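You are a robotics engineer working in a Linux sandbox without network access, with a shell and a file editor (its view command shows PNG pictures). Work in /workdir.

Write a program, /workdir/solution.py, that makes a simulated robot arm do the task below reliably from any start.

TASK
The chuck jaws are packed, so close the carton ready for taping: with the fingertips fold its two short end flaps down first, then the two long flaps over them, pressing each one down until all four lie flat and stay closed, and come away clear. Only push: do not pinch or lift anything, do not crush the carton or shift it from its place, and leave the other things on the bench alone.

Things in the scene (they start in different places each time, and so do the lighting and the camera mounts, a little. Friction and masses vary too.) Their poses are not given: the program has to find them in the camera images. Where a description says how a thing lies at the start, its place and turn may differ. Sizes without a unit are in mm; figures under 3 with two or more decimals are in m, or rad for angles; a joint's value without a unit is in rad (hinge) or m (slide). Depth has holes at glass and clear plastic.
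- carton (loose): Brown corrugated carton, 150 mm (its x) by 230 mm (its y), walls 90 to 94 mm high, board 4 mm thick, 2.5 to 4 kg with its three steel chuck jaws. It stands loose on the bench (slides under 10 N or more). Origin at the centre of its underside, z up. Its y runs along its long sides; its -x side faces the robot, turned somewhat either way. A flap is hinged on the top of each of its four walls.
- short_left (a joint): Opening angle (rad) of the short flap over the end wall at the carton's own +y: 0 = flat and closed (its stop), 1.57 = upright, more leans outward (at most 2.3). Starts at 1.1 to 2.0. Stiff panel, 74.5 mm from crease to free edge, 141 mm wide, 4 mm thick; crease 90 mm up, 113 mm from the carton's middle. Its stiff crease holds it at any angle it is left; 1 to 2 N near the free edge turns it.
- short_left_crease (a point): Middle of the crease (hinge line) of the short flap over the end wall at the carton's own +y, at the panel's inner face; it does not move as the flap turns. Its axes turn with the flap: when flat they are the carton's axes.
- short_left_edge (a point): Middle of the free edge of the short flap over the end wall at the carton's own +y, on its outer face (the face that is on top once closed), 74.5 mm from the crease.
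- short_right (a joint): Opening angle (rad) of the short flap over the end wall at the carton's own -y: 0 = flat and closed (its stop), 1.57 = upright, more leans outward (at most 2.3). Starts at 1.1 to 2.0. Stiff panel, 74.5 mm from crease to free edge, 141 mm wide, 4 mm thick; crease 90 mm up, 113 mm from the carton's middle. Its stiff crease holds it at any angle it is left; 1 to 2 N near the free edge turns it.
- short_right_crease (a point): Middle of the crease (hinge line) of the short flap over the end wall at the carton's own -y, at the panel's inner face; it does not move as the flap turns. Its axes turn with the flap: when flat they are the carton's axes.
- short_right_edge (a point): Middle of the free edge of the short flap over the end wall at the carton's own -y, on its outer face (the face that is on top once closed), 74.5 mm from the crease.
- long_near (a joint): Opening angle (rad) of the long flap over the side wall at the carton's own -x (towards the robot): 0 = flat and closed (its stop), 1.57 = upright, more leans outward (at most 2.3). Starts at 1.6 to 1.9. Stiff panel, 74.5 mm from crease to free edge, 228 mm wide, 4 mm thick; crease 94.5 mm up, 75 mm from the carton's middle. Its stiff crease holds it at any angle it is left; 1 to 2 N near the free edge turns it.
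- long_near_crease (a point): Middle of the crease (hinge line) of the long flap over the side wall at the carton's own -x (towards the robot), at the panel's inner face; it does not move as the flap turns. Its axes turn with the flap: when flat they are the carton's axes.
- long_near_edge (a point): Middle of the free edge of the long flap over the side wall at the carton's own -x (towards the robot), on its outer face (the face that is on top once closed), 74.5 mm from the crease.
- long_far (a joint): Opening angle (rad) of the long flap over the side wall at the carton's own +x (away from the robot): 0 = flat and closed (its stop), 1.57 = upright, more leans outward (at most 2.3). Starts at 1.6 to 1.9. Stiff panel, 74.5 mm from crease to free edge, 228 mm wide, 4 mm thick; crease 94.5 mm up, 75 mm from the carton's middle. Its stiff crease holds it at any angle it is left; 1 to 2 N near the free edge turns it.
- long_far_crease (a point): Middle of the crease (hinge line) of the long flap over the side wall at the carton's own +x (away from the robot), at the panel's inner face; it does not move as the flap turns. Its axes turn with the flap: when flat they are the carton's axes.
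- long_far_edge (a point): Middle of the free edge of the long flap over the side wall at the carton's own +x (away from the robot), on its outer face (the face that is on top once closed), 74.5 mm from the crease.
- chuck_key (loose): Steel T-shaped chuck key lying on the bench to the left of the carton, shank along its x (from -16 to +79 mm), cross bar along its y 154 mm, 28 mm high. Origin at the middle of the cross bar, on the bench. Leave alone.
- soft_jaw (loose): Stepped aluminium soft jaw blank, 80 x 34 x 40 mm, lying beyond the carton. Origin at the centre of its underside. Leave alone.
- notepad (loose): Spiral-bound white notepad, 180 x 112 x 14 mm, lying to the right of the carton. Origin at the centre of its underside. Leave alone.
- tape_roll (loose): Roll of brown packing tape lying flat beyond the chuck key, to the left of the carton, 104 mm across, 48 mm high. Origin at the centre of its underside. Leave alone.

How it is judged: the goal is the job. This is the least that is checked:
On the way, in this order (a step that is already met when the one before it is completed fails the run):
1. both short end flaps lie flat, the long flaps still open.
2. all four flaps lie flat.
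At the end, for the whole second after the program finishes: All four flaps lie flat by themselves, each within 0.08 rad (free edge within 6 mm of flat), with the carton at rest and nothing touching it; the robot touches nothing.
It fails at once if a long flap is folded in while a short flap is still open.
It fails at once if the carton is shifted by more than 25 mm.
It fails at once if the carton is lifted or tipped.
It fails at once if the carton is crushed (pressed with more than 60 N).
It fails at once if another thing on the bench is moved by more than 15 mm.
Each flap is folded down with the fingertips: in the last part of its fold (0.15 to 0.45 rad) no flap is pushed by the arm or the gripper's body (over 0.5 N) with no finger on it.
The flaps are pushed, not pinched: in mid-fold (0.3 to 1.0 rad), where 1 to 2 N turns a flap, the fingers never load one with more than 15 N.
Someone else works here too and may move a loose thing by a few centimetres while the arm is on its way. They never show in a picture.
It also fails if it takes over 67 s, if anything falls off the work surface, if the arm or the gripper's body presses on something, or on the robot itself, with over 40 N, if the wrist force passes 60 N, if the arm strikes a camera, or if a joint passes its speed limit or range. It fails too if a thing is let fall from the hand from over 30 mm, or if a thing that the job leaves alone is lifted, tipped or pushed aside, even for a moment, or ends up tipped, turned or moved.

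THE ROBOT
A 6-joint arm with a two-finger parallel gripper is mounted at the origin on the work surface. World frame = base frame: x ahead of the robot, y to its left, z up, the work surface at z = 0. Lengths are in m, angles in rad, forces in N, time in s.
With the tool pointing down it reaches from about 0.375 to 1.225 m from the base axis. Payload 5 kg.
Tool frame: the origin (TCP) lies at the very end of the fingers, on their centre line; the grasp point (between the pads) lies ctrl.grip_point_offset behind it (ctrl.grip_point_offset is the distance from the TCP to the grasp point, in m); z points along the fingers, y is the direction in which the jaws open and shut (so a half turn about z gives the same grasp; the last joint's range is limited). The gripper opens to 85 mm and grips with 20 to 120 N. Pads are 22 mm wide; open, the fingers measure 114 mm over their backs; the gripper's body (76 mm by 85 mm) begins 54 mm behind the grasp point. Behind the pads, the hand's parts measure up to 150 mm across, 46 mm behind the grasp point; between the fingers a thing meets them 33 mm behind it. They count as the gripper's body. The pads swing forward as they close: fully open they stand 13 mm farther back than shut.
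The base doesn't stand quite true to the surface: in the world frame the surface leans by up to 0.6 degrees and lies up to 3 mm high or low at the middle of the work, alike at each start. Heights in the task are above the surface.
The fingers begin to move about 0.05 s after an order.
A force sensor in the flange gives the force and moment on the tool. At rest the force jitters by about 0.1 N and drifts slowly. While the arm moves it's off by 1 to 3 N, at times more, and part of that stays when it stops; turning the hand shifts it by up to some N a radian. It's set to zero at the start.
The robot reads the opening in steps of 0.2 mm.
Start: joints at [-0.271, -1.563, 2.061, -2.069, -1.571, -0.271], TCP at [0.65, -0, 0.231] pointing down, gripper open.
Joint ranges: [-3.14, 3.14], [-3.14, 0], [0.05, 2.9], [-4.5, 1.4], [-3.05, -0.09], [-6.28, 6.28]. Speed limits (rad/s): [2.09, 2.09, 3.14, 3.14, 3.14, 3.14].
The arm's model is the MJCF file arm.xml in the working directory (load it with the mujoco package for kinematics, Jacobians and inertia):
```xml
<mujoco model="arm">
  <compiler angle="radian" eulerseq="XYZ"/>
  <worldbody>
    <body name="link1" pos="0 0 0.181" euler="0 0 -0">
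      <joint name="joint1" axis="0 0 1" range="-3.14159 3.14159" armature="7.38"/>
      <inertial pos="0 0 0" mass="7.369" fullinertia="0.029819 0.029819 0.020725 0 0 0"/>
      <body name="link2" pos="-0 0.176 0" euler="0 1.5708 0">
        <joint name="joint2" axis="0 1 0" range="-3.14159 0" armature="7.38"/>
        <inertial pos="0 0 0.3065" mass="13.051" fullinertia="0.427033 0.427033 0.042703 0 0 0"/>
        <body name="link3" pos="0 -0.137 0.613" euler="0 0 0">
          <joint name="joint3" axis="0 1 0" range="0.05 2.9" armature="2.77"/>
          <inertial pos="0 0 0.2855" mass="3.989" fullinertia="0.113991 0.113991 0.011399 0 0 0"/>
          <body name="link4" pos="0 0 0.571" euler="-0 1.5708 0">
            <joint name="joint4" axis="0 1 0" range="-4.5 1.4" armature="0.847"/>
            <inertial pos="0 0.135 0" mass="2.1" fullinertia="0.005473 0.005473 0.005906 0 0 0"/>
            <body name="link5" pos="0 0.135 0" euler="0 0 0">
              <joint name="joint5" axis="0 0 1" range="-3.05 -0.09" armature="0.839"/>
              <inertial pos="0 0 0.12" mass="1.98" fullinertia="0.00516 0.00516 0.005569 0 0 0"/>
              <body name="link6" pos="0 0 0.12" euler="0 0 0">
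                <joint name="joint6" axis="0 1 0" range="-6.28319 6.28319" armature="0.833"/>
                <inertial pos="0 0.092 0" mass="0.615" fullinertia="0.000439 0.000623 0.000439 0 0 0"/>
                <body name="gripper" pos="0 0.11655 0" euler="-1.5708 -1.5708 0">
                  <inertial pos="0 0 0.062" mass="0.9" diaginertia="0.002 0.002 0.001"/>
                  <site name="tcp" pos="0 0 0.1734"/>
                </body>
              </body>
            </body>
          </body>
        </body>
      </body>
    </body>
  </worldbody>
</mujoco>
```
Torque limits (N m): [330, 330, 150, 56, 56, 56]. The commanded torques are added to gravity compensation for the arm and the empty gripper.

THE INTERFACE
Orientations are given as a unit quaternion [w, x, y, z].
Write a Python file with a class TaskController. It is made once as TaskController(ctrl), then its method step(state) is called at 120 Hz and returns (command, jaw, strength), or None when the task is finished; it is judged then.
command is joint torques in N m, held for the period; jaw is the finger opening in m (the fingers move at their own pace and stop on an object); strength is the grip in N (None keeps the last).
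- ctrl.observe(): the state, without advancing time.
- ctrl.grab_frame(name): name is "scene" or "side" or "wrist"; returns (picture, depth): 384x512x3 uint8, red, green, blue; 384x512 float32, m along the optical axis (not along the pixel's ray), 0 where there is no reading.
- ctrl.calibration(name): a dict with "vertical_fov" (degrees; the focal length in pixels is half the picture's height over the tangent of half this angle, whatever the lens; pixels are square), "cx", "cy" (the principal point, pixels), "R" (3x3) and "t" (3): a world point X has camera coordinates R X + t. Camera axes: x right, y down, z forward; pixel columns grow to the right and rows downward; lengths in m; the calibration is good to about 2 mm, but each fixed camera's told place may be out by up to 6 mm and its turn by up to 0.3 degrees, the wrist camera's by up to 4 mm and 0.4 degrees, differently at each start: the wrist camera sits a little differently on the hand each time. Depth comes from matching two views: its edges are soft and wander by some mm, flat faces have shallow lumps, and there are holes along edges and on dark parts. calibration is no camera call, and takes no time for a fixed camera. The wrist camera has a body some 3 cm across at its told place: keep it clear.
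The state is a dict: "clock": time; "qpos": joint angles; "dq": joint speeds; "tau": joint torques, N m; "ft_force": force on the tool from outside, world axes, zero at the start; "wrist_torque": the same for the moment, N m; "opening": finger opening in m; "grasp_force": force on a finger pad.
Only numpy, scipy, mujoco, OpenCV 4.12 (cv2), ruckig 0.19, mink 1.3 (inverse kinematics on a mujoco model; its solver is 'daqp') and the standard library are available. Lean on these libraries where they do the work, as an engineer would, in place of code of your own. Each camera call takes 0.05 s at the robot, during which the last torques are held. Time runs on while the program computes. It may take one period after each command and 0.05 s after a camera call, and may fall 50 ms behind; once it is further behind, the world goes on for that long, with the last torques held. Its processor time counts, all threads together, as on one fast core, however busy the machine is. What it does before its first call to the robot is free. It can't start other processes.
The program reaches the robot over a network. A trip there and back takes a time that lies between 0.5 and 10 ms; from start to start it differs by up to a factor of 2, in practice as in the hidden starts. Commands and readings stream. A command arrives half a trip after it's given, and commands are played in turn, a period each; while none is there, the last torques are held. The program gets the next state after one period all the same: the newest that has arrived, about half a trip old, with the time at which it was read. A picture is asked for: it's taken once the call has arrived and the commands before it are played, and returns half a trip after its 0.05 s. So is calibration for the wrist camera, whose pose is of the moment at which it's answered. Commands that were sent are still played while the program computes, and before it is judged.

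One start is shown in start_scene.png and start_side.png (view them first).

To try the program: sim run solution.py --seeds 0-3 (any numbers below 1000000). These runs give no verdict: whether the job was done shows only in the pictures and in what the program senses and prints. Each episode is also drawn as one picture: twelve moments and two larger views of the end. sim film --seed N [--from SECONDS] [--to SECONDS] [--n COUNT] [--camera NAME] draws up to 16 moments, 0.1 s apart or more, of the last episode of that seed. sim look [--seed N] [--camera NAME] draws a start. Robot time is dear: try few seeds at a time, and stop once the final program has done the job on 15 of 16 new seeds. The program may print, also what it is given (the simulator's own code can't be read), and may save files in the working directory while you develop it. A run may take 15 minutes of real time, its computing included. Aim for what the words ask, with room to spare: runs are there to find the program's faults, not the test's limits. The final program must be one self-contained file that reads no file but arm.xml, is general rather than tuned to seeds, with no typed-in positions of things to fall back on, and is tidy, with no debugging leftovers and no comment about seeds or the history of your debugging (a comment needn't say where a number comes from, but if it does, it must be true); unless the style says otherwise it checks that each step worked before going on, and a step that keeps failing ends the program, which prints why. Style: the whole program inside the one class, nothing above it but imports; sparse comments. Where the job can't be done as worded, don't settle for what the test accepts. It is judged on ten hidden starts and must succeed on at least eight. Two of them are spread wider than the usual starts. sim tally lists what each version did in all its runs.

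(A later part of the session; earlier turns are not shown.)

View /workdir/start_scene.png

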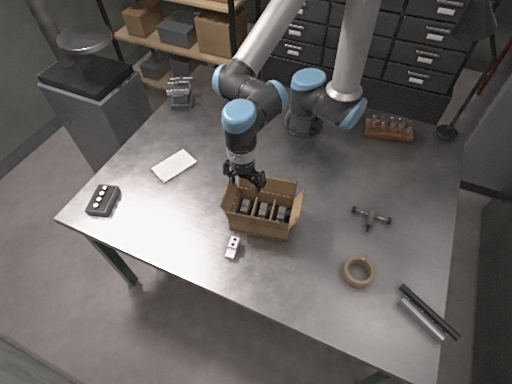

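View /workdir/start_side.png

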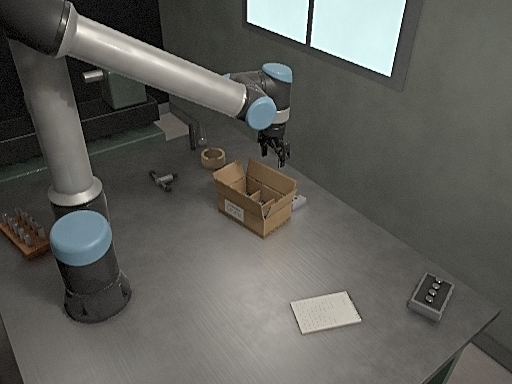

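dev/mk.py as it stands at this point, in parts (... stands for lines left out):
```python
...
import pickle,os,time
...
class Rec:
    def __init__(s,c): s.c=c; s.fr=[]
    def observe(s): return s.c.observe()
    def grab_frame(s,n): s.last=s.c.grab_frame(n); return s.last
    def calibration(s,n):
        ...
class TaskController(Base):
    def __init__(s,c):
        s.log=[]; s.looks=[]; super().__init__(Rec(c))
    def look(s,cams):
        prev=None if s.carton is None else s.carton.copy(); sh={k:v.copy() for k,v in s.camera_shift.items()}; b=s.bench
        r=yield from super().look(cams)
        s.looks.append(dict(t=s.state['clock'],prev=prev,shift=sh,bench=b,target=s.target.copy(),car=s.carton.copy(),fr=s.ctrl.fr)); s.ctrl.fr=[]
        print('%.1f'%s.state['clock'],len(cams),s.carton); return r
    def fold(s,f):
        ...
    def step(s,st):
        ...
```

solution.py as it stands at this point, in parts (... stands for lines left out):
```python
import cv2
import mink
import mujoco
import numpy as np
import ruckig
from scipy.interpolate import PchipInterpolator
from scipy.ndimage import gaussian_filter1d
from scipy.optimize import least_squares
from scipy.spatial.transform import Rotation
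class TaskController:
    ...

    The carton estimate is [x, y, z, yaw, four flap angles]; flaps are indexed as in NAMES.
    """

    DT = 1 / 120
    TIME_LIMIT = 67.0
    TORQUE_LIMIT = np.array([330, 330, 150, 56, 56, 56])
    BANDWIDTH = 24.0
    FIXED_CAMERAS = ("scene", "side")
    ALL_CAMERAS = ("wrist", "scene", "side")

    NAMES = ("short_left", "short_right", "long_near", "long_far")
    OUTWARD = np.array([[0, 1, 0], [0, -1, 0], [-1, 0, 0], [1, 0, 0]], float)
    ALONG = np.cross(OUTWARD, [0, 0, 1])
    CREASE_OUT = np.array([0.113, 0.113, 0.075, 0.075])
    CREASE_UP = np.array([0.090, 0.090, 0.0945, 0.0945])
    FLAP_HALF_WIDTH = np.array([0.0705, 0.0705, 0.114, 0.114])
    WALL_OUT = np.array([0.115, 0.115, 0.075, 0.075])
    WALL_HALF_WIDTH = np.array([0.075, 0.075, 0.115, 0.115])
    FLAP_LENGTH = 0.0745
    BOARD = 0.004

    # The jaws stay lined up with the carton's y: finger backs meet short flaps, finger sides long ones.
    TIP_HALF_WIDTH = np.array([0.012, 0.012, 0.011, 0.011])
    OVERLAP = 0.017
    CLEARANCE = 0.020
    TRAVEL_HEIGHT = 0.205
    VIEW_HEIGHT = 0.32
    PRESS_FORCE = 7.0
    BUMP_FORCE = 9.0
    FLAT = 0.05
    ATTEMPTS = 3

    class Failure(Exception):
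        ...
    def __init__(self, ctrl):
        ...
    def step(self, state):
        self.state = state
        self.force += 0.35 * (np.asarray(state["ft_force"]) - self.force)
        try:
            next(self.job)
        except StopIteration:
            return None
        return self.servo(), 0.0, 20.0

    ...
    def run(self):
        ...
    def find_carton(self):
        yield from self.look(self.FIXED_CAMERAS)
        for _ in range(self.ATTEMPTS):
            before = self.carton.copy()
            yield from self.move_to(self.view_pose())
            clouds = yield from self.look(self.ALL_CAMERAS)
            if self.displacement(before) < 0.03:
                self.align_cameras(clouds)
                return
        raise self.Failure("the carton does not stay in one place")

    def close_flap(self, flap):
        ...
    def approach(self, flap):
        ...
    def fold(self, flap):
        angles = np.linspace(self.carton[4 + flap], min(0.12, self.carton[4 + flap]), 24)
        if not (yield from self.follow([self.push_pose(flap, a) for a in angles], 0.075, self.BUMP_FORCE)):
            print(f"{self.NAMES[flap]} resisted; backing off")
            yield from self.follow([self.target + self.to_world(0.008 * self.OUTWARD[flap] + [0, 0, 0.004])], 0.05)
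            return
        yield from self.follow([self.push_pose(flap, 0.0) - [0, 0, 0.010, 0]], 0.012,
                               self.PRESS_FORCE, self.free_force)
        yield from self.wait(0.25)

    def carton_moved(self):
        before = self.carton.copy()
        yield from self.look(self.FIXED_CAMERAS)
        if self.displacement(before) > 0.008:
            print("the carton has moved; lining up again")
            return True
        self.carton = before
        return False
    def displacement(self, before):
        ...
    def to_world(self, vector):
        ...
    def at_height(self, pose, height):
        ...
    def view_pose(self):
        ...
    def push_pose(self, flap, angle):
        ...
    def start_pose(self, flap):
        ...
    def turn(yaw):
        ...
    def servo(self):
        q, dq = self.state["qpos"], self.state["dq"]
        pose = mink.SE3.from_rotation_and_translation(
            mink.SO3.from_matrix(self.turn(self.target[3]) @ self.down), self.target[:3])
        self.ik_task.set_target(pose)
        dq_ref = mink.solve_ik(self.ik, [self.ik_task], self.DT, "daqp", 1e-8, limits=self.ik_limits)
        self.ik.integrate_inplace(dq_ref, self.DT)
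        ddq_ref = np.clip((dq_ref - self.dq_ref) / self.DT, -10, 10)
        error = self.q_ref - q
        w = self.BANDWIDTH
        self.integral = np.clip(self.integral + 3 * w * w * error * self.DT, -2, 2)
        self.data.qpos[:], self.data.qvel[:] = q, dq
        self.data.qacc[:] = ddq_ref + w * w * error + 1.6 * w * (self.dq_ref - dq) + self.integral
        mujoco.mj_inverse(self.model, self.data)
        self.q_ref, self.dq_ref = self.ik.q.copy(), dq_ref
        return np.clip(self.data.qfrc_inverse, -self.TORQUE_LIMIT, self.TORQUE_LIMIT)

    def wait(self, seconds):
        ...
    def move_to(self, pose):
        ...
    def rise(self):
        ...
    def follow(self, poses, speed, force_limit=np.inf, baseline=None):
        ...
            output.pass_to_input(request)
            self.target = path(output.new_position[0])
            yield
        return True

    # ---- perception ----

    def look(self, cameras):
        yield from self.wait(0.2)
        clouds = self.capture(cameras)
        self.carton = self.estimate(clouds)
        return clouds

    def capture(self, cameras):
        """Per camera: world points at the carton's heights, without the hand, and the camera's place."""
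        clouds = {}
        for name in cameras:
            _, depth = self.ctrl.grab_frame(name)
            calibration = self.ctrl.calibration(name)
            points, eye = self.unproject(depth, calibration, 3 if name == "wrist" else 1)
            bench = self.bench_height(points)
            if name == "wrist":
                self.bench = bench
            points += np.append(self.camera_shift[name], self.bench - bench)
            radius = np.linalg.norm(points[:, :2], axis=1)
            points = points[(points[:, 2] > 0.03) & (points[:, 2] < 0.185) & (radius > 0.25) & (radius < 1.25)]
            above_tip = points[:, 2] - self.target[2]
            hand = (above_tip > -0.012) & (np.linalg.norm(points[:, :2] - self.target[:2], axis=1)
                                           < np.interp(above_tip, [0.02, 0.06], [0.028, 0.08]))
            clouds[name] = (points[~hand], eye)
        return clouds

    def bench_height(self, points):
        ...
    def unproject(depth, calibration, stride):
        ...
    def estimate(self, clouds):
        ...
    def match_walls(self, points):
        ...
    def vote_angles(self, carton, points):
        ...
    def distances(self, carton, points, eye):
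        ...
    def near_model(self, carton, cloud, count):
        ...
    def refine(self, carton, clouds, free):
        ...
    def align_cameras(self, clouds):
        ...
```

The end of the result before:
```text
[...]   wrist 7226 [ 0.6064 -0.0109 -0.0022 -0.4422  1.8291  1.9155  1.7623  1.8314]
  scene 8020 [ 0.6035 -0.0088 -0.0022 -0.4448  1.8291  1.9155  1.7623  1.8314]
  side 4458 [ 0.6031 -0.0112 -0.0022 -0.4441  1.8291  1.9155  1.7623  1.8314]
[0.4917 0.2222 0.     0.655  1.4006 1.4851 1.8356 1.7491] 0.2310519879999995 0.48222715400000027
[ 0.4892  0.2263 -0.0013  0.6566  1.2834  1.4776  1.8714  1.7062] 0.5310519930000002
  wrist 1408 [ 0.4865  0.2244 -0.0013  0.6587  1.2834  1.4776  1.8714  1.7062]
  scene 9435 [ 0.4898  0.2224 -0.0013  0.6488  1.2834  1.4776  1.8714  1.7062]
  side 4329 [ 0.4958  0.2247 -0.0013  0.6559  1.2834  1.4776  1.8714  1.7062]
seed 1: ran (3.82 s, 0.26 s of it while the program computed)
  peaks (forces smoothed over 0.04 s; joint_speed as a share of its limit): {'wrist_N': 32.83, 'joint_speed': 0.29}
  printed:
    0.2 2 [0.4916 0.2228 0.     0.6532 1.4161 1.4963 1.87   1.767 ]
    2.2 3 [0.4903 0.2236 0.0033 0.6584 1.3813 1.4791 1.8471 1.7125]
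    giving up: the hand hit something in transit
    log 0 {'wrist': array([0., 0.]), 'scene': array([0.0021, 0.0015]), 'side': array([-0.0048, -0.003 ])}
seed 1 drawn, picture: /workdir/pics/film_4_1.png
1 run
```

```bash
cd /workdir; python - <<'E'
import pickle,numpy as np
np.set_printoptions(precision=2,suppress=True,linewidth=200)
L,K=pickle.load(open('dev/log0.pkl','rb'))
idx=list(range(0,len(L)-40,6))+list(range(len(L)-40,len(L)))
for l in L[idx]: print('%.3f'%l[0],l[1:4]*1e3,(l[4:7]-l[1:4])*1e3,l[7:10],l[10:16]*1e3,l[16:])
E
```

View /workdir/pics/film_4_1.png

```text
0.000 [649.5    0.14 230.55] [0. 0. 0.] [0. 0. 0.] [0. 0. 0. 0. 0. 0.] [0. 0. 0. 0. 0. 0.]
0.050 [649.5    0.14 230.55] [-0.01  0.01 -0.04] [-0.06 -0.02  0.05] [-0.01 -0.03 -0.03  0.01 -0.02 -0.  ] [ 0.  0. -0. -0. -0.  0.]
0.100 [649.5    0.14 230.55] [ 0.01 -0.    0.01] [ 0.11 -0.03 -0.08] [-0.01 -0.    0.02 -0.01  0.02 -0.  ] [-0. -0.  0. -0.  0.  0.]
0.150 [649.5    0.14 230.55] [-0.01  0.01 -0.01] [-0.    0.03 -0.06] [-0.01 -0.01 -0.01 -0.02  0.01 -0.  ] [-0. -0.  0. -0.  0.  0.]
0.200 [649.5    0.14 230.55] [ 0.01 -0.01  0.  ] [ 0.   -0.   -0.09] [ 0.02  0.   -0.    0.02 -0.    0.01] [-0. -0.  0. -0.  0.  0.]
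0.533 [649.37   0.3  230.61] [ 0.61 -0.58 -0.14] [ 0.31  0.05 -0.02] [ 0.47 -1.42  1.3  -0.49  0.34 -2.27] [ 0.04 -0.13  0.13 -0.06  0.04 -0.22]
0.583 [648.66   1.16 230.98] [ 0.34 -0.4  -0.18] [0.84 0.02 0.11] [ 0.46 -0.78  0.47  0.2   0.05 -0.97] [ 0.06 -0.19  0.18 -0.08  0.05 -0.31]
0.633 [646.92   3.26 231.87] [ 0.42 -0.53 -0.24] [ 1.   -0.41 -0.85] [ 0.67 -0.86  0.37  0.6  -0.07 -0.82] [ 0.08 -0.21  0.19 -0.06  0.05 -0.33]
0.683 [644.06   6.72 233.34] [ 0.56 -0.7  -0.32] [ 1.02 -0.41 -0.99] [ 0.9  -1.15  0.48  0.83 -0.08 -1.06] [ 0.09 -0.21  0.18 -0.04  0.04 -0.32]
0.733 [640.08  11.55 235.39] [ 0.74 -0.92 -0.39] [ 0.81 -0.65 -2.16] [ 1.19 -1.49  0.65  1.05 -0.1  -1.48] [ 0.09 -0.2   0.16 -0.02  0.03 -0.3 ]
0.783 [634.97  17.73 238.02] [ 0.9  -1.15 -0.53] [ 1.28 -0.15 -1.36] [ 1.5  -1.9   0.77  1.22 -0.07 -1.93] [ 0.1  -0.2   0.15  0.01  0.03 -0.28]
0.833 [628.74  25.28 241.23] [ 1.12 -1.4  -0.61] [ 1.   -0.59 -0.97] [ 1.84 -2.29  0.97  1.45 -0.08 -2.39] [ 0.11 -0.19  0.14  0.02  0.02 -0.27]
0.883 [621.39  34.18 245.02] [ 1.31 -1.63 -0.69] [ 0.98 -0.42 -0.42] [ 2.2  -2.63  1.1   1.69 -0.07 -2.75] [ 0.12 -0.19  0.13  0.04  0.01 -0.27]
0.933 [613.12  44.19 249.27] [ 1.36 -1.71 -0.73] [ 0.38  0.12 -1.52] [ 2.37 -2.74  1.07  1.77 -0.07 -2.83] [ 0.13 -0.18  0.11  0.06  0.01 -0.26]
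0.983 [604.43  54.72 253.74] [ 1.35 -1.69 -0.68] [1.75 0.21 0.19] [ 2.41 -2.61  0.98  1.82 -0.04 -2.77] [ 0.12 -0.16  0.1   0.07  0.   -0.24]
1.033 [595.68  65.31 258.25] [ 1.35 -1.7  -0.74] [ 0.49 -0.04 -0.01] [ 2.5  -2.64  0.88  1.83 -0.04 -2.67] [ 0.12 -0.13  0.08  0.07  0.   -0.22]
1.083 [586.93  75.9  262.75] [ 1.39 -1.74 -0.7 ] [0.34 0.69 1.22] [ 2.64 -2.59  0.85  1.89 -0.03 -2.67] [ 0.12 -0.11  0.07  0.07 -0.   -0.2 ]
1.133 [578.18  86.49 267.25] [ 1.38 -1.75 -0.78] [ 0.22  1.03 -1.28] [ 2.73 -2.64  0.73  1.91 -0.01 -2.62] [ 0.11 -0.1   0.05  0.08 -0.01 -0.19]
1.183 [569.44  97.09 271.75] [ 1.4  -1.75 -0.72] [ 0.28  0.68 -0.37] [ 2.81 -2.52  0.68  1.94 -0.03 -2.54] [ 0.12 -0.09  0.04  0.08 -0.01 -0.18]
1.233 [560.69 107.68 276.25] [ 1.39 -1.76 -0.79] [ 0.71  1.42 -1.29] [ 2.91 -2.53  0.55  1.96 -0.04 -2.48] [ 0.12 -0.08  0.03  0.08 -0.01 -0.17]
1.283 [551.94 118.27 280.76] [ 1.43 -1.76 -0.73] [2.11 1.8  1.21] [ 3.   -2.42  0.51  2.   -0.03 -2.41] [ 0.12 -0.07  0.02  0.09 -0.01 -0.16]
1.333 [543.19 128.86 285.26] [ 1.39 -1.78 -0.83] [ 1.71  1.46 -0.17] [ 3.12 -2.42  0.34  1.97 -0.   -2.29] [ 0.12 -0.06  0.01  0.09 -0.01 -0.15]
1.383 [534.44 139.46 289.76] [ 1.45 -1.78 -0.71] [2.94 2.   1.86] [ 3.23 -2.25  0.35  2.02 -0.03 -2.22] [ 0.13 -0.06  0.01  0.09 -0.02 -0.14]
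1.433 [525.7  150.05 294.26] [ 1.4  -1.79 -0.82] [ 3.07  2.59 -2.17] [ 3.34 -2.24  0.16  1.99 -0.03 -2.14] [ 0.13 -0.05 -0.    0.09 -0.02 -0.13]
1.483 [516.95 160.64 298.76] [ 1.46 -1.79 -0.66] [3.17 2.52 1.16] [ 3.4  -2.03  0.21  2.   -0.   -2.05] [ 0.14 -0.04 -0.    0.09 -0.02 -0.13]
1.533 [508.38 171.01 303.17] [ 1.3  -1.66 -0.76] [ 1.25  2.65 -1.12] [ 3.25 -1.9  -0.02  1.81 -0.02 -1.79] [ 0.14 -0.03 -0.01  0.09 -0.02 -0.12]
1.583 [500.46 180.6  307.25] [ 1.14 -1.37 -0.49] [1.6  3.52 0.82] [ 2.76 -1.38  0.03  1.58 -0.03 -1.43] [ 0.12 -0.02 -0.01  0.08 -0.02 -0.1 ]
1.633 [493.59 188.92 310.78] [ 0.88 -1.15 -0.57] [ 0.13  4.39 -2.14] [ 2.34 -1.23 -0.15  1.22  0.   -1.12] [ 0.09  0.01 -0.02  0.07 -0.02 -0.08]
1.683 [487.85 195.87 313.74] [ 0.82 -0.92 -0.27] [1.21 3.68 1.47] [ 1.92 -0.86  0.05  1.05  0.01 -0.88] [ 0.07  0.02 -0.01  0.05 -0.02 -0.06]
1.733 [483.23 201.46 316.12] [ 0.55 -0.73 -0.42] [ 0.32  3.43 -1.69] [ 1.53 -0.81 -0.16  0.71  0.01 -0.66] [ 0.05  0.03 -0.01  0.04 -0.02 -0.05]
1.783 [479.74 205.69 317.91] [ 0.48 -0.48 -0.08] [1.39 3.42 1.87] [ 1.03 -0.43  0.09  0.58  0.02 -0.44] [ 0.02  0.04 -0.01  0.03 -0.02 -0.04]
1.833 [477.37 208.56 319.13] [ 0.18 -0.29 -0.29] [ 0.35  3.87 -1.03] [ 0.6  -0.42 -0.17  0.23  0.04 -0.24] [ 0.    0.04 -0.01  0.02 -0.02 -0.02]
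1.883 [476.12 210.08 319.78] [ 0.12 -0.05  0.11] [2.03 3.55 2.85] [ 0.12  0.    0.14  0.1   0.02 -0.03] [-0.02  0.05 -0.    0.01 -0.02 -0.01]
1.892 [476.   210.22 319.84] [-0.02 -0.02 -0.07] [1.14 3.8  2.85] [ 0.04 -0.05 -0.07 -0.02  0.01 -0.  ] [-0.02  0.05 -0.    0.   -0.02 -0.01]
1.900 [475.91 210.33 319.88] [-0.05 -0.04 -0.21] [ 0.85  3.56 -1.07] [ 0.07 -0.2  -0.15 -0.08  0.02  0.  ] [-0.02  0.05 -0.    0.   -0.02 -0.01]
1.908 [475.84 210.42 319.92] [ 0.07 -0.03  0.  ] [ 2.    3.   -1.25] [ 0.06 -0.12  0.08  0.03  0.03  0.03] [-0.03  0.05 -0.   -0.   -0.02 -0.01]
1.917 [475.78 210.48 319.95] [ 0.08 -0.    0.14] [2.56 2.94 2.51] [0.01 0.05 0.16 0.05 0.01 0.03] [-0.03  0.05 -0.   -0.   -0.02 -0.01]
1.925 [475.74 210.53 319.97] [-0.05  0.   -0.06] [1.74 3.27 2.69] [-0.03 -0.03 -0.06 -0.07  0.03  0.04] [-0.03  0.05 -0.   -0.   -0.02 -0.01]
1.933 [475.72 210.57 319.98] [-0.07 -0.02 -0.21] [ 1.33  3.16 -1.47] [ 0.01 -0.19 -0.15 -0.11  0.04  0.02] [-0.03  0.05 -0.   -0.   -0.02 -0.  ]
1.942 [475.7  210.59 319.99] [ 0.06 -0.04 -0.01] [ 2.57  2.81 -1.83] [ 0.06 -0.11  0.06  0.    0.04  0.03] [-0.03  0.04 -0.   -0.01 -0.01 -0.  ]
1.950 [475.69 210.6  320.  ] [0.08 0.   0.12] [3.23 2.91 2.13] [-0.01  0.02  0.16  0.05  0.03  0.01] [-0.03  0.04  0.   -0.   -0.01 -0.  ]
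1.958 [475.68 210.6  320.  ] [-0.05 -0.02 -0.09] [2.12 3.26 2.48] [ 0.   -0.04 -0.08 -0.08  0.05  0.01] [-0.03  0.04 -0.   -0.01 -0.01 -0.  ]
1.967 [475.68 210.6  320.  ] [-0.06 -0.03 -0.22] [ 1.39  3.32 -1.58] [ 0.04 -0.21 -0.16 -0.11  0.03  0.01] [-0.03  0.04 -0.   -0.01 -0.01 -0.  ]
1.975 [475.68 210.6  320.  ] [ 0.07 -0.04 -0.02] [ 2.38  2.79 -2.02] [ 0.07 -0.13  0.05  0.04  0.06 -0.  ] [-0.03  0.04 -0.   -0.01 -0.01 -0.  ]
1.983 [475.68 210.6  320.  ] [ 0.12 -0.04  0.13] [3.   2.79 2.23] [ 0.07  0.02  0.17  0.1   0.03 -0.02] [-0.03  0.04 -0.   -0.01 -0.01 -0.  ]
1.992 [475.68 210.6  320.  ] [-0.01 -0.05 -0.08] [1.94 3.29 2.73] [ 0.08 -0.05 -0.09  0.01  0.02 -0.01] [-0.03  0.04 -0.   -0.01 -0.01 -0.  ]
2.000 [475.68 210.6  320.  ] [-0.03 -0.08 -0.24] [ 1.31  3.12 -1.59] [ 0.14 -0.23 -0.18 -0.05  0.04 -0.02] [-0.03  0.03 -0.   -0.01 -0.01 -0.  ]
2.008 [475.68 210.6  320.  ] [ 0.1  -0.08 -0.03] [ 2.45  2.5  -2.32] [ 0.15 -0.17  0.07  0.06  0.04 -0.02] [-0.02  0.03 -0.   -0.01 -0.01 -0.  ]
2.017 [475.68 210.6  320.  ] [ 0.15 -0.04  0.15] [3.09 2.63 2.09] [ 0.1   0.01  0.2   0.13  0.02 -0.02] [-0.02  0.03 -0.   -0.   -0.01 -0.  ]
2.025 [475.68 210.6  320.  ] [ 0.   -0.05 -0.06] [2.01 3.16 2.72] [ 0.09 -0.05 -0.07  0.03  0.02 -0.02] [-0.02  0.03 -0.   -0.   -0.01 -0.  ]
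2.033 [475.68 210.6  320.  ] [-0.04 -0.07 -0.24] [ 1.33  3.2  -1.76] [ 0.12 -0.22 -0.18 -0.06  0.02 -0.01] [-0.02  0.03 -0.   -0.   -0.01 -0.  ]
2.042 [475.68 210.6  320.  ] [ 0.09 -0.06 -0.03] [ 2.25  2.73 -2.49] [ 0.12 -0.15  0.06  0.06  0.02  0.  ] [-0.02  0.03 -0.   -0.   -0.01 -0.  ]
2.050 [475.68 210.6  320.  ] [ 0.11 -0.02  0.16] [3.05 2.84 2.13] [ 0.05  0.06  0.18  0.11  0.02 -0.02] [-0.02  0.03 -0.   -0.   -0.01 -0.  ]
2.058 [475.68 210.6  320.  ] [-0.03 -0.03 -0.06] [1.78 3.32 2.85] [ 0.04 -0.02 -0.08 -0.01  0.01 -0.  ] [-0.02  0.03 -0.   -0.   -0.01 -0.  ]
2.067 [475.68 210.6  320.  ] [-0.07 -0.05 -0.25] [ 0.85  3.2  -1.98] [ 0.07 -0.21 -0.21 -0.08  0.02  0.  ] [-0.02  0.02 -0.   -0.   -0.01 -0.  ]
2.075 [475.68 210.6  320.  ] [ 0.07 -0.04 -0.02] [ 2.1   2.54 -3.02] [ 0.08 -0.11  0.05  0.04  0.03  0.  ] [-0.01  0.02 -0.   -0.   -0.01 -0.  ]
2.083 [475.68 210.6  320.  ] [ 0.11 -0.01  0.17] [3.11 2.71 1.73] [ 0.04  0.07  0.18  0.1   0.   -0.  ] [-0.01  0.02 -0.   -0.   -0.01 -0.  ]
2.092 [475.68 210.6  320.  ] [-0.04 -0.01 -0.04] [2.03 3.24 2.62] [ 0.01  0.01 -0.06 -0.04  0.    0.01] [-0.01  0.02 -0.   -0.   -0.01 -0.  ]
2.100 [475.68 210.6  320.  ] [-0.1  -0.04 -0.25] [ 1.06  3.2  -2.22] [ 0.06 -0.18 -0.23 -0.12  0.    0.02] [-0.01  0.02 -0.01 -0.   -0.01 -0.  ]
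2.108 [475.68 210.6  320.  ] [ 0.07 -0.04 -0.03] [ 2.1   2.66 -3.36] [ 0.08 -0.13  0.05  0.03  0.03  0.03] [-0.01  0.02 -0.   -0.   -0.01 -0.  ]
2.117 [475.68 210.6  320.  ] [ 0.12 -0.01  0.2 ] [3.03 2.58 1.64] [0.02 0.09 0.21 0.1  0.02 0.  ] [-0.01  0.02 -0.   -0.   -0.01 -0.  ]
2.125 [475.68 210.6  320.  ] [-0.04 -0.   -0.04] [1.86 3.2  2.93] [-0.01  0.01 -0.07 -0.04  0.01  0.02] [-0.01  0.02 -0.   -0.   -0.01 -0.  ]
2.133 [475.68 210.6  320.  ] [-0.1  -0.02 -0.25] [ 0.65  3.28 -2.2 ] [ 0.03 -0.17 -0.22 -0.11  0.    0.02] [-0.01  0.02 -0.01 -0.   -0.01 -0.  ]
2.142 [475.68 210.6  320.  ] [ 0.07 -0.02 -0.01] [ 1.81  2.85 -3.52] [ 0.05 -0.11  0.06  0.04  0.01  0.  ] [-0.01  0.02 -0.   -0.   -0.01 -0.  ]
2.150 [475.68 210.6  320.  ] [0.12 0.   0.22] [2.86 2.91 1.65] [ 0.    0.1   0.23  0.11  0.02 -0.  ] [-0.01  0.02 -0.   -0.   -0.01 -0.  ]
2.158 [475.68 210.6  320.  ] [-0.04 -0.01 -0.03] [1.75 3.47 2.9 ] [ 0.    0.04 -0.06 -0.03  0.01  0.02] [-0.01  0.02 -0.   -0.   -0.01 -0.  ]
2.167 [475.68 210.6  320.  ] [-0.1  -0.03 -0.24] [ 0.71  3.46 -2.55] [ 0.04 -0.16 -0.22 -0.1   0.01  0.01] [-0.01  0.02 -0.01 -0.   -0.01 -0.  ]
2.175 [475.68 210.6  320.  ] [ 0.06 -0.04 -0.01] [ 2.02  2.91 -4.01] [ 0.07 -0.11  0.06  0.02  0.03  0.  ] [-0.01  0.01 -0.   -0.   -0.01 -0.  ]
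2.183 [475.68 210.6  320.  ] [ 0.14 -0.01  0.24] [3.09 2.87 1.38] [0.03 0.1  0.26 0.12 0.03 0.01] [-0.01  0.02 -0.   -0.   -0.01 -0.  ]
2.483 [475.68 210.61 320.  ] [ 55.04   6.44 131.06] [ 3.29  2.94 -0.8 ] [ -3.16  51.72 133.3   58.49  -1.77  -1.36] [-0.05  0.76  1.92  0.84 -0.03 -0.02]
2.492 [475.68 210.62 319.99] [ 57.38   6.74 138.92] [ 3.46  3.34 -1.46] [ -3.3   54.46 140.88  61.8   -1.89  -1.4 ] [-0.1   1.55  2.    1.73 -0.06 -0.04]
2.500 [475.66 210.64 319.97] [ 59.39   6.95 146.52] [ 4.15  4.02 10.42] [ -3.36  57.01 148.53  63.81  -1.94  -1.43] [-0.15  2.    2.    2.   -0.09 -0.06]
2.508 [475.66 210.64 319.97] [ 60.61   6.95 151.8 ] [-0.56  6.15 34.31] [ -3.2   58.12 155.02  62.35  -1.93  -1.39] [-0.15  2.    2.    2.   -0.09 -0.06]
```

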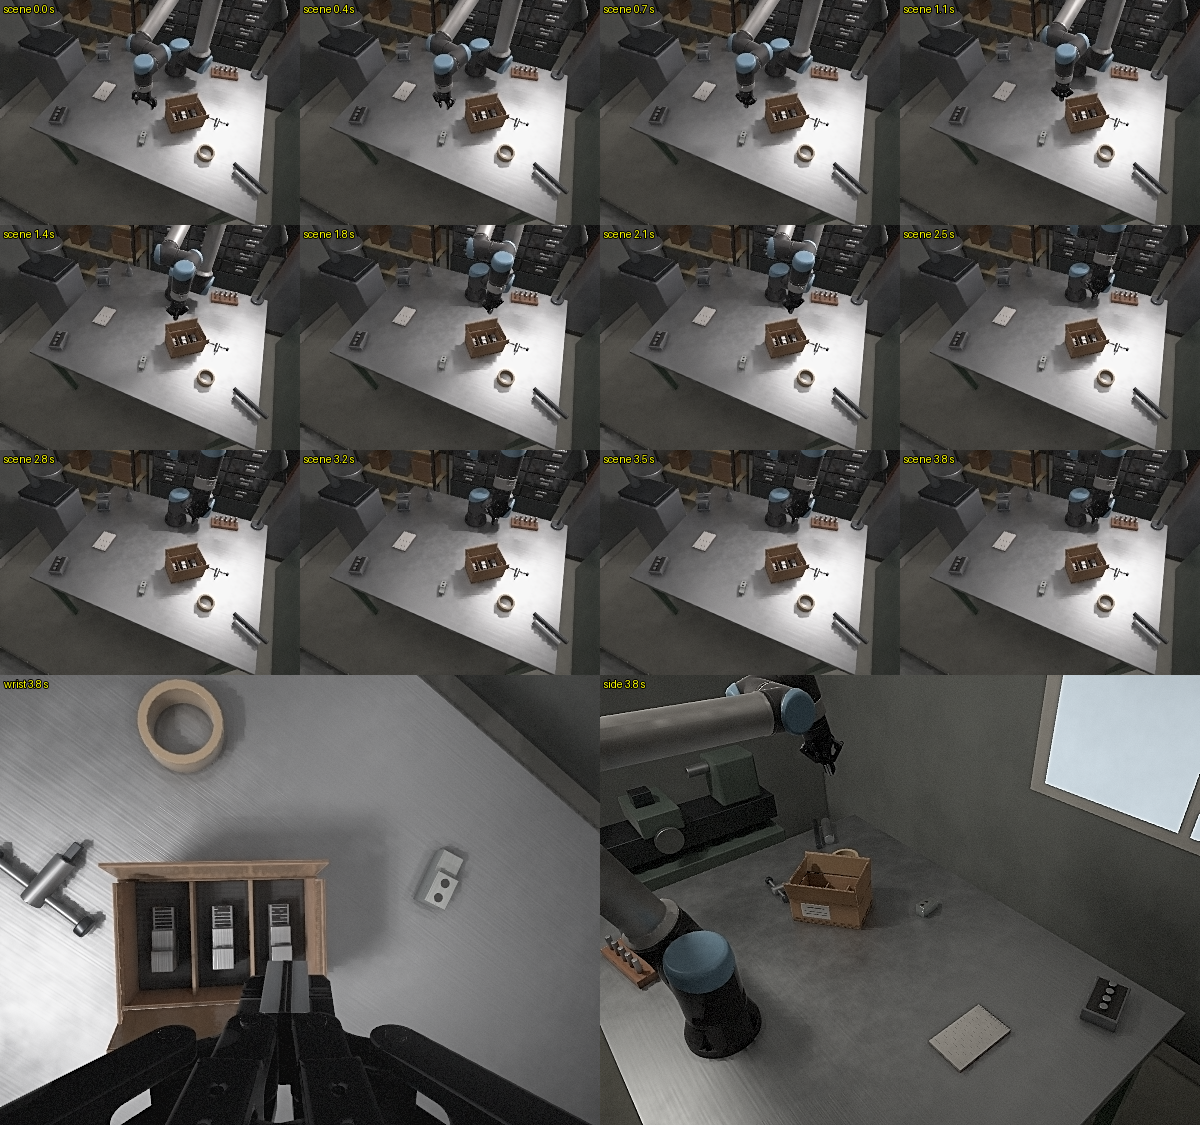

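```bash
cd /workdir; cat > dev/ed.py <<'E'
s=open('/workdir/solution.py').read()
def rep(a,b):
    global s
    assert s.count(a)==1,a
    s=s.replace(a,b)
def between(a,b,new):
    global s
    i=s.index(a); j=s.index(b,i) if b else len(s)
    s=s[:i]+new+s[j:]
def save(): open('/workdir/solution.py','w').write(s)
E
python - <<'E'
exec(open('dev/ed.py').read())
rep("    BANDWIDTH = 24.0\n","    STIFFNESS = np.array([3600, 4000, 1500, 420, 380, 380])\n    DAMPING = np.array([290, 290, 110, 30, 28, 28])\n")
between("        w = self.BANDWIDTH","    def wait",'''        feedback = self.STIFFNESS * error + self.DAMPING * (self.dq_ref - dq)
        self.integral = np.clip(self.integral + 2.5 * error * self.DT, -0.006, 0.006)
        self.data.qpos[:], self.data.qvel[:], self.data.qacc[:] = q, dq_ref, ddq_ref
        mujoco.mj_inverse(self.model, self.data)
        self.q_ref, self.dq_ref = self.ik.q.copy(), dq_ref
        torque = self.data.qfrc_inverse + feedback + self.STIFFNESS * self.integral
        return np.clip(torque, -self.TORQUE_LIMIT, self.TORQUE_LIMIT)

''')
rep('''            next(self.job)
''','''            coast = next(self.job)
''')
rep("return self.servo(), 0.0, 20.0","return np.zeros(6) if coast else self.servo(), 0.0, 20.0")
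rep('''        yield from self.wait(0.2)
        clouds = self.capture(cameras)
        self.carton = self.estimate(clouds)
''','''        yield from self.wait(0.25)
        # The last command is held while the program looks and computes: leave it to gravity compensation.
        yield True
        clouds = self.capture(cameras)
        self.carton = self.estimate(clouds)
        if align:
            self.align_cameras(clouds)
        yield True
        yield from self.wait(0.1)
''')
rep("        return clouds\n\n    def capture","\n    def capture")
rep("def look(self, cameras)","def look(self, cameras, align=False)")
rep('''            clouds = yield from self.look(self.ALL_CAMERAS)
            if self.displacement(before) < 0.03:
                self.align_cameras(clouds)
''','''            yield from self.look(self.ALL_CAMERAS, align=True)
            if self.displacement(before) < 0.03:
''')
rep("VIEW_HEIGHT = 0.32","VIEW_HEIGHT = 0.34")
save()
E
sed -i 's/def look(s,cams)/def look(s,cams,**k)/; s/super().look(cams)/super().look(cams,**k)/; s/for k,v in s.camera_shift.items()}/for k,v in s.camera_shift.items()}/' dev/mk.py; python dev/mk.py; sim run dev/dbg.py --seeds 1
```

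```text
seed 1: ran (35.72 s, 0.98 s of it while the program computed)
  peaks (forces smoothed over 0.04 s; joint_speed as a share of its limit): {'wrist_N': 9.74, 'joint_speed': 0.31}
  printed:
    0.6 2 [0.4925 0.2235 0.     0.6684 1.3811 1.4764 1.921  1.6835]
    2.8 3 [ 0.4856  0.2237 -0.002   0.6588  1.3516  1.4801  1.8579  1.7037]
    4.4 2 [ 0.4864  0.2224 -0.002   0.6555  1.391   1.4572  1.853   1.7044]
    5.7 2 [ 0.4865  0.2237 -0.002   0.6465  1.3777  1.4902  1.8822  1.6995]
       fold 0 mid 2.8 peak 11.0 end 6.6 dz -1.0/-1.3 mm
    10.4 3 [ 0.4852  0.2237 -0.002   0.6562  0.0002  1.4885  1.8464  1.7121]
    12.1 2 [ 0.4856  0.2235 -0.002   0.6477 -0.0004  1.5114  1.8808  1.6976]
    13.4 2 [ 0.4857  0.2238 -0.002   0.658   0.0103  1.4674  1.8707  1.6805]
       fold 1 mid 2.7 peak 9.8 end 4.7 dz -1.1/-1.3 mm
    18.3 3 [ 0.4852  0.2234 -0.002   0.6579  0.0004 -0.0059  1.8438  1.7178]
    19.9 2 [ 0.4853  0.2243 -0.002   0.6614  0.016   0.0254  1.8696  1.7052]
    21.2 2 [ 0.4856  0.2242 -0.002   0.6519 -0.0249 -0.0107  1.8885  1.6951]
       fold 2 mid 3.0 peak 11.2 end 5.7 dz -0.9/-1.2 mm
    26.4 3 [ 0.4852  0.2232 -0.002   0.6591  0.0022 -0.0076  0.0036  1.7167]
    28.0 2 [ 0.4852  0.2234 -0.002   0.6436  0.122   0.0501  0.0174  1.7156]
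    29.3 2 [ 0.4859  0.2237 -0.002   0.6508  0.1286  0.0493  0.0199  1.6953]
       fold 3 mid 3.6 peak 13.0 end 3.5 dz -1.1/-1.3 mm
    34.4 3 [ 0.4864  0.2241 -0.002   0.6478  0.1391  0.1332  0.003  -0.0037]
    carton closed; flap angles [ 0.139  0.133  0.003 -0.004]
    log 1 {'wrist': array([0., 0.]), 'scene': array([-0.0041,  0.0017]), 'side': array([-0.0087, -0.0023])}
seed 1 drawn, picture: /workdir/pics/film_5_1.png
1 run
```

View /workdir/pics/film_5_1.png

```bash
cd /workdir; cat > dev/pl.py <<'E'
import pickle,sys,numpy as np,cv2
L,K=pickle.load(open(f'dev/log{sys.argv[1]}.pkl','rb'))
W=1600;im=np.full((900,W,3),255,'u1');T=L[-1,0]
def pl(y,y0,sc,c): cv2.polylines(im,[np.c_[L[:,0]/T*W,y0-y*sc].astype('i4')],False,c)
cs=[(0,0,255),(0,160,0),(255,0,0)]
for i in range(3):
    pl(L[:,7+i],200,12,cs[i]); pl((L[:,4+i]-np.r_[L[0,1+i],L[:-1,1+i]])*1e3,500,40,cs[i])
pl(L[:,3],950,800,(0,0,0))
for y in(200,80,140,260,500,460,540): cv2.line(im,(0,y),(W,y),(200,200,200))
cv2.imwrite('dev/p.png',im)
ws=[f[1][0][...,::-1] for k in K for f in k['fr'] if f[0]=='wrist'][:6]
while len(ws)<6: ws.append(ws[-1]*0)
cv2.imwrite('dev/w.png',np.vstack([np.hstack(ws[:3]),np.hstack(ws[3:])]))
E
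python dev/pl.py 1; sim film --seed 1 --from 5.7 --to 9 --n 12 --camera wrist
```

View /workdir/dev/p.png

View /workdir/dev/w.png

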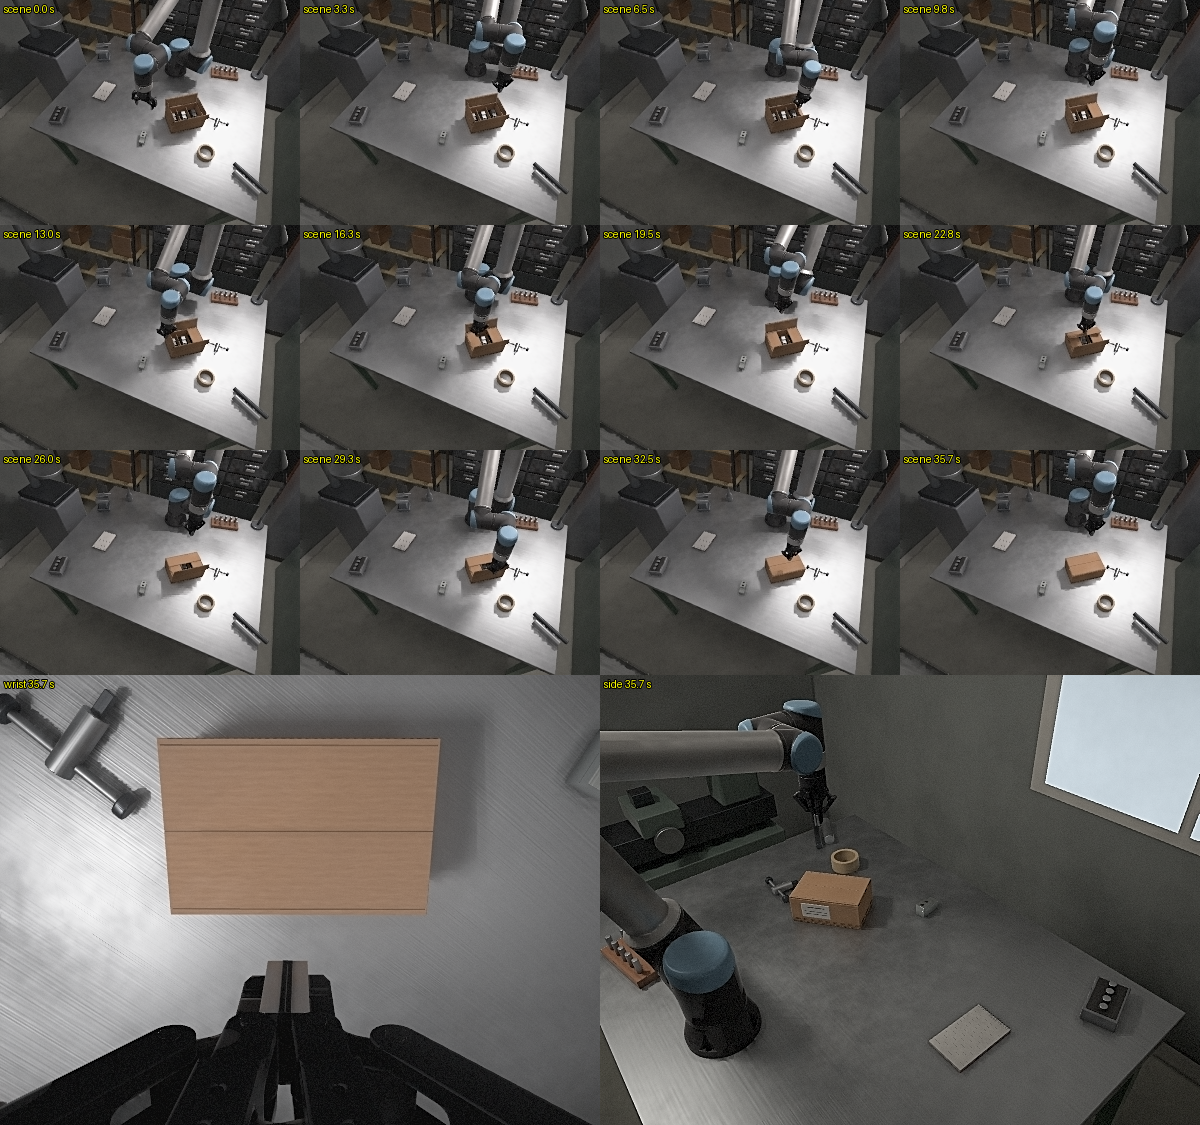

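```text
picture: /workdir/pics/part_0_1.png
```

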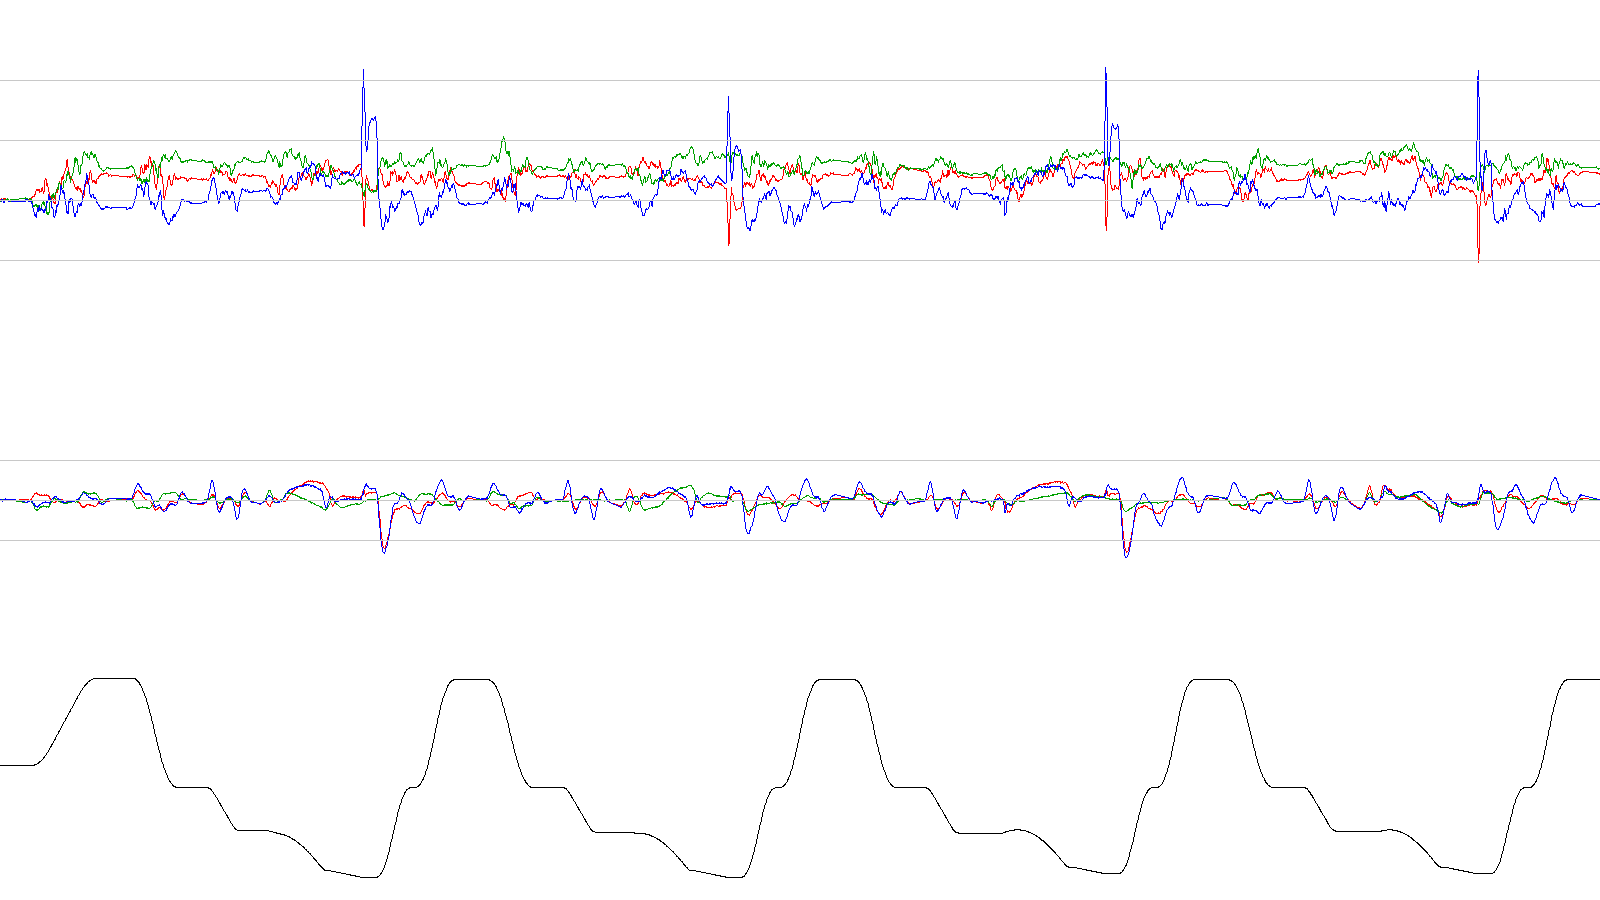

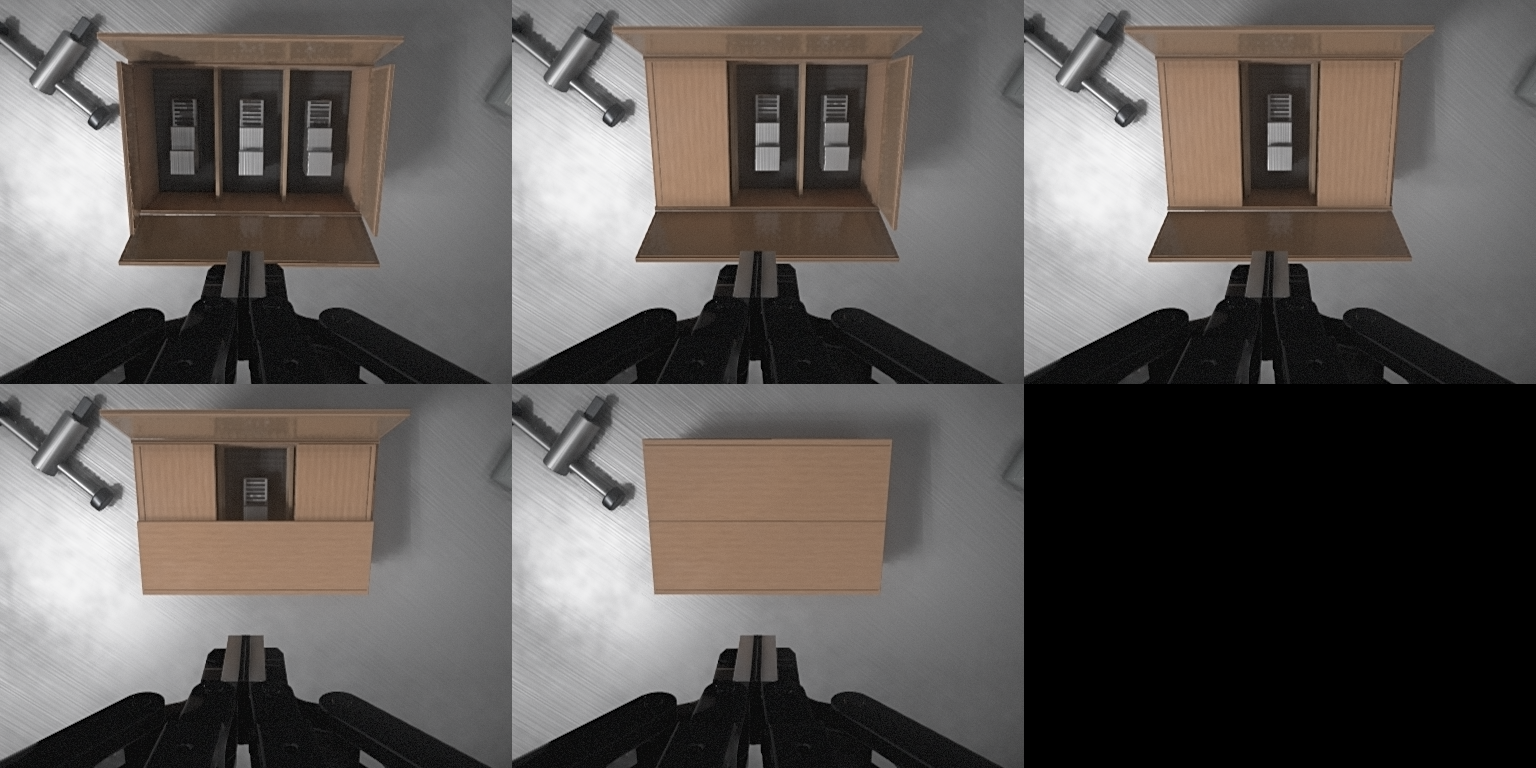

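```bash
cd /workdir; python - <<'E'
import pickle,numpy as np,cv2,sys
from solution import TaskController as T
L,K=pickle.load(open('dev/log1.pkl','rb'))
k=K[-1]; n,(im,dp),c=k['fr'][0]
p,e=T.unproject(dp,c,1)
l=(p-k['target'][:3])@T.turn(k['target'][3]); l=l[l[:,2]>-.02]
for z in np.arange(-.006,.075,.003):
    m=(l[:,2]>z)&(l[:,2]<z+.003)
    if m.sum()>5: print('%.0f'%(z*1e3),m.sum(),np.round(np.percentile(l[m,1],[1,99])*1e3,1),np.round(np.percentile(l[m,0],[1,50,99])*1e3,1))
cv2.imwrite('dev/o.png',cv2.resize((255*(im[230:,130:380,::-1]/255.)**.5).astype('u1'),None,fx=4,fy=4))
E
```

View /workdir/dev/o.png

View /workdir/pics/part_0_1.png

```text
6 35 [-2.8  7.7] [8.3 9.1 9.7]
9 143 [-8.6 12.9] [4.6 9.1 9.9]
12 127 [-9.9 14.6] [4.5 9.  9.8]
15 163 [-9.7 14.9] [4.4 8.9 9.5]
18 175 [-9.9 14.7] [4.4 8.7 9.7]
21 218 [-10.   14.5] [4.4 8.6 9.6]
24 248 [-9.9 14.4] [4.5 8.7 9.7]
27 263 [-10.   13.9] [4.3 8.5 9.7]
30 154 [-7.8  8.6] [5.3 9.1 9.9]
33 192 [-3.6  8.3] [8.4 9.1 9.9]
36 428 [-3.2  7.8] [-11.6   4.8   9.7]
39 56 [-1.3  8.3] [-10.5   8.4  10.5]
42 173 [-14.2  20.8] [ 4.5 10.2 12. ]
45 513 [-17.8  26.1] [-5.4 10.4 12.2]
48 756 [-27.5  28.6] [-9.9 10.  12. ]
51 976 [-29.7  34.4] [-9.2 10.2 12.2]
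54 1534 [-32.2  35.5] [-5.2  9.7 11.1]
57 1658 [-34.4  38.9] [-4.4  8.5 11. ]
60 843 [-37.3  42.2] [ 6.1 10.1 11.1]
63 966 [-39.9  43.4] [ 6.7 10.1 11.3]
66 1235 [-41.4  46.2] [ 6.7 10.4 15.9]
69 1520 [-43.2  47.9] [ 6.4 10.6 16. ]
72 1436 [-44.8  51. ] [ 9.  13.9 16.1]
```

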